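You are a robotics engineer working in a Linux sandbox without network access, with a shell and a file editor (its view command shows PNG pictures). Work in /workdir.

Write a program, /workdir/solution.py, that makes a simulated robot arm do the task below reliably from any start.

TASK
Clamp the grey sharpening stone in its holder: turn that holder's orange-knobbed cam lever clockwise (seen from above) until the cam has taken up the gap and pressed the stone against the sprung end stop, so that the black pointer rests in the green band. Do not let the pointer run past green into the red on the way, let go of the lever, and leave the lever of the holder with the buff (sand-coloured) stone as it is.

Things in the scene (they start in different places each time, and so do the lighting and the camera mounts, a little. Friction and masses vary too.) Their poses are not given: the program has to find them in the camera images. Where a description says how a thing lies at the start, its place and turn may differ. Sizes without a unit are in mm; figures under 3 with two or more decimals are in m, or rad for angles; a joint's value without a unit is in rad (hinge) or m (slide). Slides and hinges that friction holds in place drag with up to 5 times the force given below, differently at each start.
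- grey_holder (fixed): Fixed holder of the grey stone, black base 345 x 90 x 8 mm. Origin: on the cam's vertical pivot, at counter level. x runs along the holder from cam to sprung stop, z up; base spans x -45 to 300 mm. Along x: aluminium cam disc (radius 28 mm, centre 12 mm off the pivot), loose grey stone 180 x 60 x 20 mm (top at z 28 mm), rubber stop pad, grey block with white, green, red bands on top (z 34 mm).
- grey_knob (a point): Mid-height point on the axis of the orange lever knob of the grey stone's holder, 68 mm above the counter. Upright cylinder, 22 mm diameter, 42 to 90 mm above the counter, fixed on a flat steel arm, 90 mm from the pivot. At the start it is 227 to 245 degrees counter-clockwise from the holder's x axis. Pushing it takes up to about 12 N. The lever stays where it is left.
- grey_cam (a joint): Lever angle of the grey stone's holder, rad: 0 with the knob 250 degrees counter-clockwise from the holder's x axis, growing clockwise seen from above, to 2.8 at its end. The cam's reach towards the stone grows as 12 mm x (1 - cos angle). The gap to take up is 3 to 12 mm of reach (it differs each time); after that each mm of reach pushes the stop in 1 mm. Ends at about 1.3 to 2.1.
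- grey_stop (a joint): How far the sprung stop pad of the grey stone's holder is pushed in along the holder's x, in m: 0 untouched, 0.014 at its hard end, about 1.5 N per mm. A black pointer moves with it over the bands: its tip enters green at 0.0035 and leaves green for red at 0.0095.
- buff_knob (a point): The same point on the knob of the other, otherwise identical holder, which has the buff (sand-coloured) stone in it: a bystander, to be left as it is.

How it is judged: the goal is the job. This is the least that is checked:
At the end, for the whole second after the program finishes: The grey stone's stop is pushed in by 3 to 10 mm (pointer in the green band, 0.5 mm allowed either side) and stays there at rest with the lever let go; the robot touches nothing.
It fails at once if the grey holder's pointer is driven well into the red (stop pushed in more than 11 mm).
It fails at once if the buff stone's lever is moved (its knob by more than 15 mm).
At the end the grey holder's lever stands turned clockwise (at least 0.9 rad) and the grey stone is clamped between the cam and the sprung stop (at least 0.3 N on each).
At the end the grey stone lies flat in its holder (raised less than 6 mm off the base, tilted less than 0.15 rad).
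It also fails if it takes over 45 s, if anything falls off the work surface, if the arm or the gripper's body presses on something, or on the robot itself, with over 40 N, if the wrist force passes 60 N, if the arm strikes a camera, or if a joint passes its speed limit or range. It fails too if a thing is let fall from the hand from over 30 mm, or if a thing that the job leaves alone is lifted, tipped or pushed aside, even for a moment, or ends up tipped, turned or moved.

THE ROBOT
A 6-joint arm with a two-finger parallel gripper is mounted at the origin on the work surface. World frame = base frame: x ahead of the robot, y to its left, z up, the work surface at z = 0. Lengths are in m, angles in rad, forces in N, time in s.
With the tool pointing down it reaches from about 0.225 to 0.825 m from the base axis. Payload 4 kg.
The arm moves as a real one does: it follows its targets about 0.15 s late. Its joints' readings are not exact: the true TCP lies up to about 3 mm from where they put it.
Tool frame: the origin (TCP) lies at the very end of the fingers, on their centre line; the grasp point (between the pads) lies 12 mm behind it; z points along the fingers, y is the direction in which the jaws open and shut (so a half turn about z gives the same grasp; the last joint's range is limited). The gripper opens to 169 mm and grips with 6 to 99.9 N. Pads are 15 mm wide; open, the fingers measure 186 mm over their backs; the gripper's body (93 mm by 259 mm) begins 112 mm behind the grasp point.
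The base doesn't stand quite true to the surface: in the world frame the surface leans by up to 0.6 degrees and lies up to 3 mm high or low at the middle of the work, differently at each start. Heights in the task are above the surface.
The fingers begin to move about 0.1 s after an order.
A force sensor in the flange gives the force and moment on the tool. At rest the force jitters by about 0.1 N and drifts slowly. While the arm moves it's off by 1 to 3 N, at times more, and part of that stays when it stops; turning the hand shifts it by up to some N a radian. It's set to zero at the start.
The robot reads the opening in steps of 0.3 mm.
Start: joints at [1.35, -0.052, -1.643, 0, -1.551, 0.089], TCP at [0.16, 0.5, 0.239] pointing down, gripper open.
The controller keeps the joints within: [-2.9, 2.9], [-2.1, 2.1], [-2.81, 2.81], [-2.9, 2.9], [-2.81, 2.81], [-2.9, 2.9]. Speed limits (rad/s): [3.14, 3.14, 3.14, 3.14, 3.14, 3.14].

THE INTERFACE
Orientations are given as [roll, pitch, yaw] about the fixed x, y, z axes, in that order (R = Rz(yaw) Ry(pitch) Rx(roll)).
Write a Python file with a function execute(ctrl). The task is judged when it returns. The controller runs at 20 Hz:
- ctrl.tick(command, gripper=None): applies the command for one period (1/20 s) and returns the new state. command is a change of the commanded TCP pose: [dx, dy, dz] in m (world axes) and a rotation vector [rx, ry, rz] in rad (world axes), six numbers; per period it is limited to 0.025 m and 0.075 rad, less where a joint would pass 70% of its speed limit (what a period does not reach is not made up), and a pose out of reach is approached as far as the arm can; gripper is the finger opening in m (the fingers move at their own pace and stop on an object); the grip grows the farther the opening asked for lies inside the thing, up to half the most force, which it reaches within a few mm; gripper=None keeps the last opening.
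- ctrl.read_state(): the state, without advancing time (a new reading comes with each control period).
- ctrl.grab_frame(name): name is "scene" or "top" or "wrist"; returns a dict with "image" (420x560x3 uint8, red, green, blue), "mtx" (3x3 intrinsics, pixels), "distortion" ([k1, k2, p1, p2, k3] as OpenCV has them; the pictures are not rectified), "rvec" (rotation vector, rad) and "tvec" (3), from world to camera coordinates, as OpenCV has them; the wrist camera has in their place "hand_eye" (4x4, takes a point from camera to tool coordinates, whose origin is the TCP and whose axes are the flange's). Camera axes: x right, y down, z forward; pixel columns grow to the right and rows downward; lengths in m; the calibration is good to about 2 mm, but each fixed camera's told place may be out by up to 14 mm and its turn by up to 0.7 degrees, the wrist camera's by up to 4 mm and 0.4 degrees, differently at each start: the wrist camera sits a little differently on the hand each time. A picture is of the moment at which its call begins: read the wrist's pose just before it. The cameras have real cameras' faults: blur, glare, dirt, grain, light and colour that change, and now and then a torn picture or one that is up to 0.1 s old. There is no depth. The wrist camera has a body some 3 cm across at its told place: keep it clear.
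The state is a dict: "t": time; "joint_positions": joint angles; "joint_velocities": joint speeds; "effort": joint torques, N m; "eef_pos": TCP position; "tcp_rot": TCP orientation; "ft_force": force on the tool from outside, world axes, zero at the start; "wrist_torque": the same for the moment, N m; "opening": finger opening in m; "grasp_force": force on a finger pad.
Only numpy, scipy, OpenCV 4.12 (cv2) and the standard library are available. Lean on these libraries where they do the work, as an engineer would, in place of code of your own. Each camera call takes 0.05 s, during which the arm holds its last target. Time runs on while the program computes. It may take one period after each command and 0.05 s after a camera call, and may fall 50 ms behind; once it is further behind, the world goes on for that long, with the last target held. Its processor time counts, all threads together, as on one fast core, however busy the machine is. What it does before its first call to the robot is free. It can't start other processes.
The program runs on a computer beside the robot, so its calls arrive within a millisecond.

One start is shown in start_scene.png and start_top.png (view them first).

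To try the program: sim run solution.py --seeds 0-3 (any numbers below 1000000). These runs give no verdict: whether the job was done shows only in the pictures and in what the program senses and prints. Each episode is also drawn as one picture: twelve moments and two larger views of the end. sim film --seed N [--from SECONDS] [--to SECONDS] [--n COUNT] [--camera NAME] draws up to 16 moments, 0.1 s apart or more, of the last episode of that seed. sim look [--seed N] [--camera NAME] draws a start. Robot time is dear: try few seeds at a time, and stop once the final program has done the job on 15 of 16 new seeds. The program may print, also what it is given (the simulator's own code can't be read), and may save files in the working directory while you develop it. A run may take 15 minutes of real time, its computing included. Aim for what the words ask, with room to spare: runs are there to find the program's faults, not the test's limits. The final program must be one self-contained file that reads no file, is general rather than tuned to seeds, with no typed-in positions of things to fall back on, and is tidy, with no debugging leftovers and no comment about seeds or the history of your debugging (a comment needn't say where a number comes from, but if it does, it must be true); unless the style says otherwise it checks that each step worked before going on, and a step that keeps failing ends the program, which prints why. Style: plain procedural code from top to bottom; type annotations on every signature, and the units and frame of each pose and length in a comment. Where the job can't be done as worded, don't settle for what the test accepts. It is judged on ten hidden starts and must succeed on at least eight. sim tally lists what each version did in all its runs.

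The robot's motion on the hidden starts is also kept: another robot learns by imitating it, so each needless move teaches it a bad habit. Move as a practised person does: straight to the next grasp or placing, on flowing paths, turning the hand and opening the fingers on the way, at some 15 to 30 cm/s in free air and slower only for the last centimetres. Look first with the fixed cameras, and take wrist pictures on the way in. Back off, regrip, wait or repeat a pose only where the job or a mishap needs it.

View /workdir/start_scene.png

View /workdir/start_top.png

```bash
cd /workdir; ls -la; sim --help; sim run --help; sim look --help; sim film --help; nproc
```

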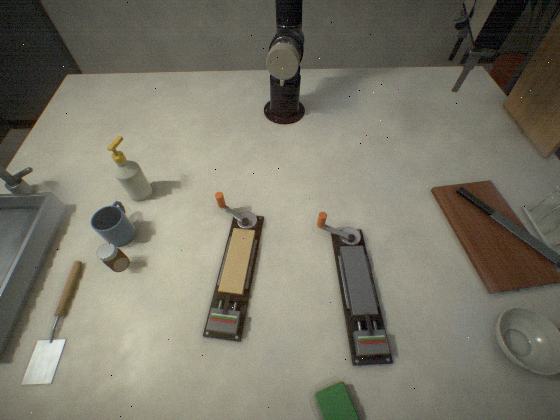

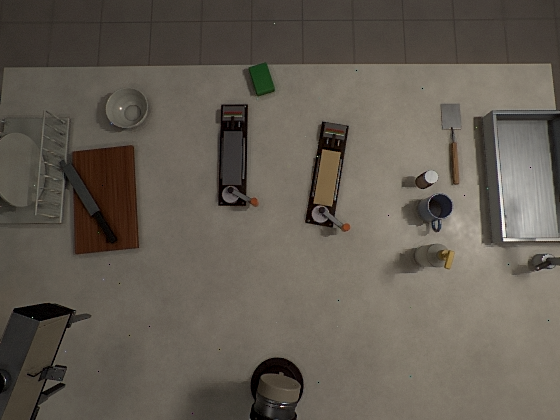

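```text
total 712
drwxr-xr-x  3 agent agent   4096 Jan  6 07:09 .
drwxr-xr-x 23 root  root    4096 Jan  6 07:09 ..
drwxr-xr-x  2 agent agent   4096 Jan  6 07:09 pics
-rw-r--r--  1 agent agent 406627 Jan  1  1970 start_scene.png
-rw-r--r--  1 agent agent 307200 Jan  1  1970 start_top.png
usage: sim [-h] {run,look,film,tally} ...

positional arguments:
  {run,look,film,tally}

options:
  -h, --help            show this help message and exit
usage: sim run [-h] [--seeds SEEDS] [--film] program

positional arguments:
  program

options:
  -h, --help     show this help message and exit
  --seeds SEEDS
  --film
usage: sim look [-h] [--seed SEED] [--camera CAMERA]

options:
  -h, --help       show this help message and exit
  --seed SEED
  --camera CAMERA
usage: sim film [-h] [--seed SEED] [--from START] [--to STOP] [--n N]
                [--camera CAMERA]

options:
  -h, --help       show this help message and exit
  --seed SEED
  --from START
  --to STOP
  --n N
  --camera CAMERA
4
```

```bash
cd /workdir; for s in 1 2 3 4 5 6; do sim look --seed $s; done; sim look --seed 1 --camera wrist; ls pics; python3 -c "import cv2,scipy,sys;print(cv2.__version__,scipy.__version__,sys.version)"
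```

```text
picture: /workdir/pics/look_1.png
picture: /workdir/pics/look_2.png
picture: /workdir/pics/look_3.png
picture: /workdir/pics/look_4.png
picture: /workdir/pics/look_5.png
picture: /workdir/pics/look_6.png
picture: /workdir/pics/look_7.png
look_1.png
look_2.png
look_3.png
look_4.png
look_5.png
look_6.png
look_7.png
4.12.0 1.16.1 3.13.15 (main, Aug  5 2026, 12:25:43) [GCC 15.3.0]
```

```bash
cd /workdir; python3 -c "
import cv2,numpy as np
I=[cv2.imread(f'pics/look_{i}.png') for i in range(1,8)]
print([i.shape for i in I])
cv2.imwrite('m.png',np.vstack([np.hstack(I[0:3]),np.hstack(I[3:6])]))"
```

View /workdir/m.png

View /workdir/pics/look_7.png

```text
[(420, 560, 3), (420, 560, 3), (420, 560, 3), (420, 560, 3), (420, 560, 3), (420, 560, 3), (420, 560, 3)]
```

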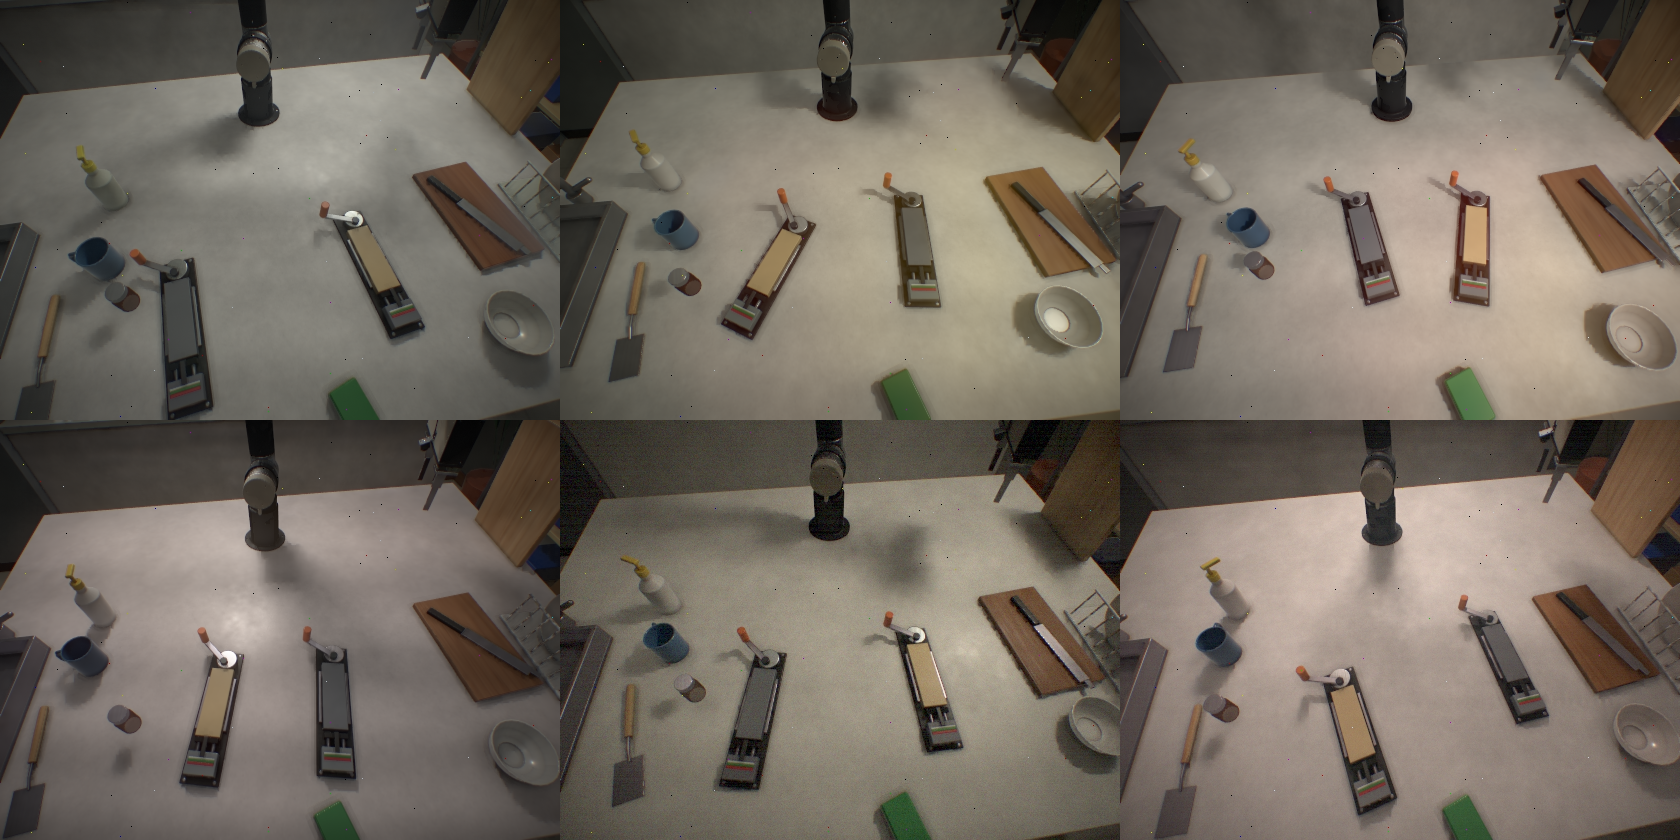

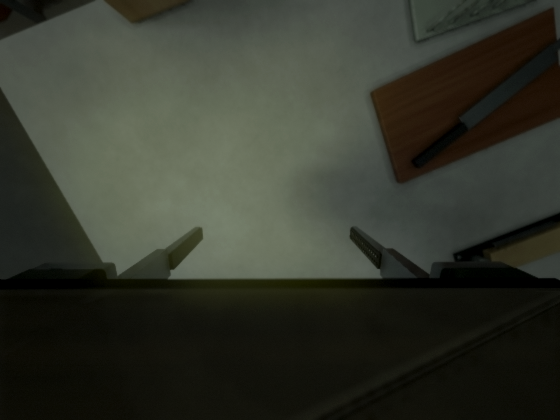

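```bash
cd /workdir; mkdir -p d; cat > grab.py <<'E'
import pickle,time,numpy as np
def execute(ctrl):
    s=ctrl.read_state()
    fr={n:[ctrl.grab_frame(n) for _ in range(2)] for n in ('top','scene','wrist')}
    pickle.dump((s,fr),open(f'/workdir/d/g_{time.time():.3f}.pkl','wb'))
    np.set_printoptions(precision=4,suppress=True)
    print(s)
    for n in fr: print(n,{k:v for k,v in fr[n][0].items() if k!='image'})
E
sim run grab.py --seeds 0-7 | head -120; ls d pics
```

```text
seed 0: ran (1.6 s)
  peaks (forces smoothed over 0.04 s; joint_speed as a share of its limit): {'wrist_N': 0.02, 'joint_speed': 0.0}
  printed:
    {'t': 0.0, 'joint_positions': array([ 1.3494, -0.0525, -1.6453,  0.0035, -1.5492,  0.0886]), 'joint_velocities': array([ 0.0019, -0.001 , -0.0036, -0.0019, -0.0026, -0.0001]), 'effort': array([ -0.0177, -24.801 ,  22.1549,  -1.3454,  -0.047 ,   0.1015]), 'eef_pos': array([0.1588, 0.5001, 0.2372]), 'tcp_rot': array([-3.1381,  0.0007,  1.2607]), 'ft_force': array([0., 0., 0.]), 'wrist_torque': array([-0.    , -0.0006,  0.0004]), 'grasp_force': 0.0, 'opening': 0.16905799999999999}
    top {'mtx': array([[377.475 ,   0.    , 287.9408],
           [  0.    , 377.0667, 210.025 ],
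           [  0.    ,   0.    ,   1.    ]]), 'distortion': array([-0.0546,  0.0641,  0.0003, -0.    , -0.0207]), 'rvec': array([ 2.1363, -2.1649,  0.1402]), 'tvec': array([-0.0302,  0.534 ,  1.1454])}
    scene {'mtx': array([[286.9611,   0.    , 279.5   ],
           [  0.    , 286.9611, 209.5   ],
           [  0.    ,   0.    ,   1.    ]]), 'distortion': array([-0.0058,  0.0002,  0.    ,  0.    ,  0.    ]), 'rvec': array([ 1.983 ,  1.7618, -0.5087]), 'tvec': array([-0.0403, -0.3857,  1.1505])}
    wrist {'mtx': array([[204.6445,   0.    , 278.0124],
           [  0.    , 204.1671, 208.2199],
           [  0.    ,   0.    ,   1.    ]]), 'distortion': array([0., 0., 0., 0., 0.]), 'hand_eye': array([[ 0.    , -0.9717, -0.2361,  0.0798],
           [ 1.    ,  0.    , -0.0001,  0.0004],
           [ 0.0001, -0.2361,  0.9717, -0.2256],
           [ 0.    ,  0.    ,  0.    ,  1.    ]])}
seed 1: ran (1.6 s)
  peaks (forces smoothed over 0.04 s; joint_speed as a share of its limit): {'wrist_N': 0.04, 'joint_speed': 0.0}
  printed:
    {'t': 0.0, 'joint_positions': array([ 1.3513, -0.0525, -1.6453,  0.0034, -1.5492,  0.0878]), 'joint_velocities': array([-0.001 ,  0.0004, -0.0035, -0.0002,  0.0039,  0.0031]), 'effort': array([ -0.101 , -24.5478,  22.172 ,  -1.3482,  -0.0101,   0.0071]), 'eef_pos': array([0.1579, 0.5003, 0.2372]), 'tcp_rot': array([-3.1382,  0.0007,  1.2634]), 'ft_force': array([0., 0., 0.]), 'wrist_torque': array([0.0075, 0.005 , 0.0028]), 'grasp_force': 0.0, 'opening': 0.16905799999999999}
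    top {'mtx': array([[377.475 ,   0.    , 287.9408],
           [  0.    , 377.0667, 210.025 ],
           [  0.    ,   0.    ,   1.    ]]), 'distortion': array([-0.0546,  0.0641,  0.0003, -0.    , -0.0207]), 'rvec': array([ 2.1271, -2.1713,  0.1384]), 'tvec': array([-0.0038,  0.5181,  1.1613])}
    scene {'mtx': array([[286.9611,   0.    , 279.5   ],
           [  0.    , 286.9611, 209.5   ],
           [  0.    ,   0.    ,   1.    ]]), 'distortion': array([-0.0058,  0.0002,  0.    ,  0.    ,  0.    ]), 'rvec': array([ 2.0128,  1.6745, -0.522 ]), 'tvec': array([-0.0788, -0.386 ,  1.1279])}
    wrist {'mtx': array([[204.6445,   0.    , 278.0124],
           [  0.    , 204.1671, 208.2199],
           [  0.    ,   0.    ,   1.    ]]), 'distortion': array([0., 0., 0., 0., 0.]), 'hand_eye': array([[ 0.    , -0.9717, -0.2361,  0.0798],
           [ 1.    ,  0.    , -0.0001,  0.0005],
           [ 0.0001, -0.2361,  0.9717, -0.2256],
           [ 0.    ,  0.    ,  0.    ,  1.    ]])}
seed 2: ran (1.6 s)
  peaks (forces smoothed over 0.04 s; joint_speed as a share of its limit): {'wrist_N': 0.02, 'joint_speed': 0.0}
  printed:
    {'t': 0.0, 'joint_positions': array([ 1.3498, -0.0525, -1.6432,  0.0035, -1.5492,  0.0888]), 'joint_velocities': array([-0.0005, -0.0017,  0.0026,  0.0015,  0.0028, -0.0024]), 'effort': array([  1.6746, -24.8747,  26.6241,  -1.3455,  -0.0454,   0.0913]), 'eef_pos': array([0.1588, 0.5009, 0.2383]), 'tcp_rot': array([-3.1379, -0.0013,  1.2609]), 'ft_force': array([0., 0., 0.]), 'wrist_torque': array([-0.0001,  0.0011,  0.0008]), 'grasp_force': 0.0, 'opening': 0.16905799999999999}
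    top {'mtx': array([[377.475 ,   0.    , 287.9408],
           [  0.    , 377.0667, 210.025 ],
           [  0.    ,   0.    ,   1.    ]]), 'distortion': array([-0.0546,  0.0641,  0.0003, -0.    , -0.0207]), 'rvec': array([ 2.168 , -2.1421,  0.173 ]), 'tvec': array([-0.0423,  0.5357,  1.169 ])}
    scene {'mtx': array([[286.9611,   0.    , 279.5   ],
           [  0.    , 286.9611, 209.5   ],
           [  0.    ,   0.    ,   1.    ]]), 'distortion': array([-0.0058,  0.0002,  0.    ,  0.    ,  0.    ]), 'rvec': array([ 1.9693,  1.7851, -0.5355]), 'tvec': array([-0.0212, -0.4056,  1.1391])}
    wrist {'mtx': array([[204.6445,   0.    , 278.0124],
           [  0.    , 204.1671, 208.2199],
           [  0.    ,   0.    ,   1.    ]]), 'distortion': array([0., 0., 0., 0., 0.]), 'hand_eye': array([[ 0.    , -0.9717, -0.2361,  0.0798],
           [ 1.    ,  0.    , -0.0001,  0.0005],
           [ 0.0001, -0.2361,  0.9717, -0.2256],
           [ 0.    ,  0.    ,  0.    ,  1.    ]])}
seed 3: ran (1.6 s)
  peaks (forces smoothed over 0.04 s; joint_speed as a share of its limit): {'wrist_N': 0.01, 'joint_speed': 0.0}
  printed:
    {'t': 0.0, 'joint_positions': array([ 1.3499, -0.0525, -1.6454,  0.0036, -1.5491,  0.0889]), 'joint_velocities': array([-0.0016,  0.0018,  0.0003,  0.0023, -0.0006, -0.0023]), 'effort': array([  1.8674, -24.7953,  22.152 ,  -1.3307,  -0.0432,   0.0308]), 'eef_pos': array([0.1586, 0.5001, 0.2372]), 'tcp_rot': array([-3.138 ,  0.0007,  1.2609]), 'ft_force': array([0., 0., 0.]), 'wrist_torque': array([-0.0059,  0.0009,  0.0045]), 'grasp_force': 0.0, 'opening': 0.16905799999999999}
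    top {'mtx': array([[377.475 ,   0.    , 287.9408],
           [  0.    , 377.0667, 210.025 ],
           [  0.    ,   0.    ,   1.    ]]), 'distortion': array([-0.0546,  0.0641,  0.0003, -0.    , -0.0207]), 'rvec': array([ 2.182 , -2.1317,  0.12  ]), 'tvec': array([-0.0282,  0.5087,  1.1763])}
    scene {'mtx': array([[286.9611,   0.    , 279.5   ],
           [  0.    , 286.9611, 209.5   ],
           [  0.    ,   0.    ,   1.    ]]), 'distortion': array([-0.0058,  0.0002,  0.    ,  0.    ,  0.    ]), 'rvec': array([ 1.9997,  1.7644, -0.5216]), 'tvec': array([-0.0311, -0.414 ,  1.1367])}
    wrist {'mtx': array([[204.6445,   0.    , 278.0124],
           [  0.    , 204.1671, 208.2199],
           [  0.    ,   0.    ,   1.    ]]), 'distortion': array([0., 0., 0., 0., 0.]), 'hand_eye': array([[ 0.    , -0.9717, -0.2361,  0.0798],
           [ 1.    ,  0.    , -0.0001,  0.0005],
           [ 0.0001, -0.2361,  0.9717, -0.2256],
           [ 0.    ,  0.    ,  0.    ,  1.    ]])}
seed 4: ran (1.6 s)
  peaks (forces smoothed over 0.04 s; joint_speed as a share of its limit): {'wrist_N': 0.02, 'joint_speed': 0.0}
  printed:
    {'t': 0.0, 'joint_positions': array([ 1.3513, -0.0525, -1.6453,  0.0035, -1.5492,  0.0887]), 'joint_velocities': array([-0.0004,  0.0009, -0.0007, -0.0016, -0.0021,  0.0013]), 'effort': array([ -0.0032, -24.5309,  22.1705,  -1.3444,  -0.0139,   0.0919]), 'eef_pos': array([0.1579, 0.5003, 0.2372]), 'tcp_rot': array([-3.1381,  0.0007,  1.2625]), 'ft_force': array([0., 0., 0.]), 'wrist_torque': array([ 0.001 , -0.002 ,  0.0092]), 'grasp_force': 0.0, 'opening': 0.16905799999999999}
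    top {'mtx': array([[377.475 ,   0.    , 287.9408],
           [  0.    , 377.0667, 210.025 ],
           [  0.    ,   0.    ,   1.    ]]), 'distortion': array([-0.0546,  0.0641,  0.0003, -0.    , -0.0207]), 'rvec': array([ 2.148 , -2.1337,  0.1335]), 'tvec': array([-0.0152,  0.5266,  1.1584])}
    scene {'mtx': array([[286.9611,   0.    , 279.5   ],
           [  0.    , 286.9611, 209.5   ],
           [  0.    ,   0.    ,   1.    ]]), 'distortion': array([-0.0058,  0.0002,  0.    ,  0.    ,  0.    ]), 'rvec': array([ 1.9708,  1.7265, -0.5715]), 'tvec': array([-0.0556, -0.3508,  1.1648])}
    wrist {'mtx': array([[204.6445,   0.    , 278.0124],
           [  0.    , 204.1671, 208.2199],
           [  0.    ,   0.    ,   1.    ]]), 'distortion': array([0., 0., 0., 0., 0.]), 'hand_eye': array([[ 0.    , -0.9717, -0.2361,  0.0798],
           [ 1.    ,  0.    , -0.0001,  0.0005],
           [ 0.0001, -0.2361,  0.9717, -0.2256],
           [ 0.    ,  0.    ,  0.    ,  1.    ]])}
seed 5: ran (1.6 s)
  peaks (forces smoothed over 0.04 s; joint_speed as a share of its limit): {'wrist_N': 0.02, 'joint_speed': 0.0}
  printed:
    {'t': 0.0, 'joint_positions': array([ 1.3496, -0.0525, -1.6433,  0.0035, -1.5492,  0.0886]), 'joint_velocities': array([ 0.0024,  0.0038, -0.0013, -0.0034,  0.0009, -0.0001]), 'effort': array([  1.6162, -24.9245,  26.615 ,  -1.3454,  -0.0578,   0.0016]), 'eef_pos': array([0.159 , 0.5009, 0.2383]), 'tcp_rot': array([-3.138 , -0.0014,  1.2609]), 'ft_force': array([0., 0., 0.]), 'wrist_torque': array([-0.0088, -0.0031, -0.0008]), 'grasp_force': 0.0, 'opening': 0.16905799999999999}
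    top {'mtx': array([[377.475 ,   0.    , 287.9408],
           [  0.    , 377.0667, 210.025 ],
           [  0.    ,   0.    ,   1.    ]]), 'distortion': array([-0.0546,  0.0641,  0.0003, -0.    , -0.0207]), 'rvec': array([ 2.1358, -2.1809,  0.1511]), 'tvec': array([-0.024 ,  0.5179,  1.149 ])}
    scene {'mtx': array([[286.9611,   0.    , 279.5   ],
           [  0.    , 286.9611, 209.5   ],
           [  0.    ,   0.    ,   1.    ]]), 'distortion': array([-0.0058,  0.0002,  0.    ,  0.    ,  0.    ]), 'rvec': array([ 1.983 ,  1.76  , -0.5097]), 'tvec': array([-0.032 , -0.4045,  1.1408])}
    wrist {'mtx': array([[204.6445,   0.    , 278.0124],
           [  0.    , 204.1671, 208.2199],
           [  0.    ,   0.    ,   1.    ]]), 'distortion': array([0., 0., 0., 0., 0.]), 'hand_eye': array([[ 0.    , -0.9717, -0.2361,  0.0798],
           [ 1.    ,  0.    , -0.0001,  0.0005],
           [ 0.0001, -0.2361,  0.9717, -0.2256],
           [ 0.    ,  0.    ,  0.    ,  1.    ]])}
seed 6: ran (1.6 s)
  peaks (forces smoothed over 0.04 s; joint_speed as a share of its limit): {'wrist_N': 0.04, 'joint_speed': 0.0}
  printed:
    {'t': 0.0, 'joint_positions': array([ 1.3512, -0.0525, -1.6433,  0.0035, -1.5492,  0.088 ]), 'joint_velocities': array([-0.0018,  0.0032,  0.0005, -0.0019, -0.0005,  0.0011]), 'effort': array([ -0.0597, -24.6451,  26.66  ,  -1.3452,  -0.0121,   0.0057]), 'eef_pos': array([0.1581, 0.5011, 0.2383]), 'tcp_rot': array([-3.138 , -0.0013,  1.2632]), 'ft_force': array([0., 0., 0.]), 'wrist_torque': array([ 0.0011, -0.0059,  0.0041]), 'grasp_force': 0.0, 'opening': 0.16905799999999999}
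    top {'mtx': array([[377.475 ,   0.    , 287.9408],
           [  0.    , 377.0667, 210.025 ],
           [  0.    ,   0.    ,   1.    ]]), 'distortion': array([-0.0546,  0.0641,  0.0003, -0.    , -0.0207]), 'rvec': array([ 2.1789, -2.1491,  0.1258]), 'tvec': array([-0.047 ,  0.5307,  1.1661])}
    scene {'mtx': array([[286.9611,   0.    , 279.5   ],
           [  0.    , 286.9611, 209.5   ],
           [  0.    ,   0.    ,   1.    ]]), 'distortion': array([-0.0058,  0.0002,  0.    ,  0.    ,  0.    ]), 'rvec': array([ 2.0097,  1.7204, -0.5127]), 'tvec': array([-0.0696, -0.3892,  1.1479])}
    wrist {'mtx': array([[204.6445,   0.    , 278.0124],
           [  0.    , 204.1671, 208.2199],
           [  0.    ,   0.    ,   1.    ]]), 'distortion': array([0., 0., 0., 0., 0.]), 'hand_eye': array([[ 0.    , -0.9717, -0.2361,  0.0798],
           [ 1.    ,  0.    , -0.0001,  0.0005],
           [ 0.0001, -0.2361,  0.9717, -0.2256],
           [ 0.    ,  0.    ,  0.    ,  1.    ]])}
seed 7: ran (1.6 s)
  peaks (forces smoothed over 0.04 s; joint_speed as a share of its limit): {'wrist_N': 0.02, 'joint_speed': 0.0}
  printed:
    {'t': 0.0, 'joint_positions': array([ 1.3483, -0.0525, -1.6433,  0.0035, -1.5492,  0.0886]), 'joint_velocities': array([-0.0013,  0.0002,  0.0004,  0.0003,  0.0035, -0.0021]), 'effort': array([  0.076 , -24.9333,  26.6122,  -1.3357,  -0.0594,  -0.0049]), 'eef_pos': array([0.1596, 0.5007, 0.2383]), 'tcp_rot': array([-3.138 , -0.0013,  1.2597]), 'ft_force': array([0., 0., 0.]), 'wrist_torque': array([ 0.007 , -0.0024, -0.0064]), 'grasp_force': 0.0, 'opening': 0.16905799999999999}
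    top {'mtx': array([[377.475 ,   0.    , 287.9408],
           [  0.    , 377.0667, 210.025 ],
           [  0.    ,   0.    ,   1.    ]]), 'distortion': array([-0.0546,  0.0641,  0.0003, -0.    , -0.0207]), 'rvec': array([ 2.16  , -2.0945,  0.1454]), 'tvec': array([-0.0291,  0.5253,  1.1359])}
    scene {'mtx': array([[286.9611,   0.    , 279.5   ],
d:
g_1799219509.734.pkl
g_1799219509.749.pkl
g_1799219509.786.pkl
g_1799219510.517.pkl
g_1799219513.543.pkl
g_1799219513.579.pkl
g_1799219513.730.pkl
g_1799219514.922.pkl

pics:
look_1.png
look_2.png
look_3.png
look_4.png
look_5.png
look_6.png
look_7.png
```

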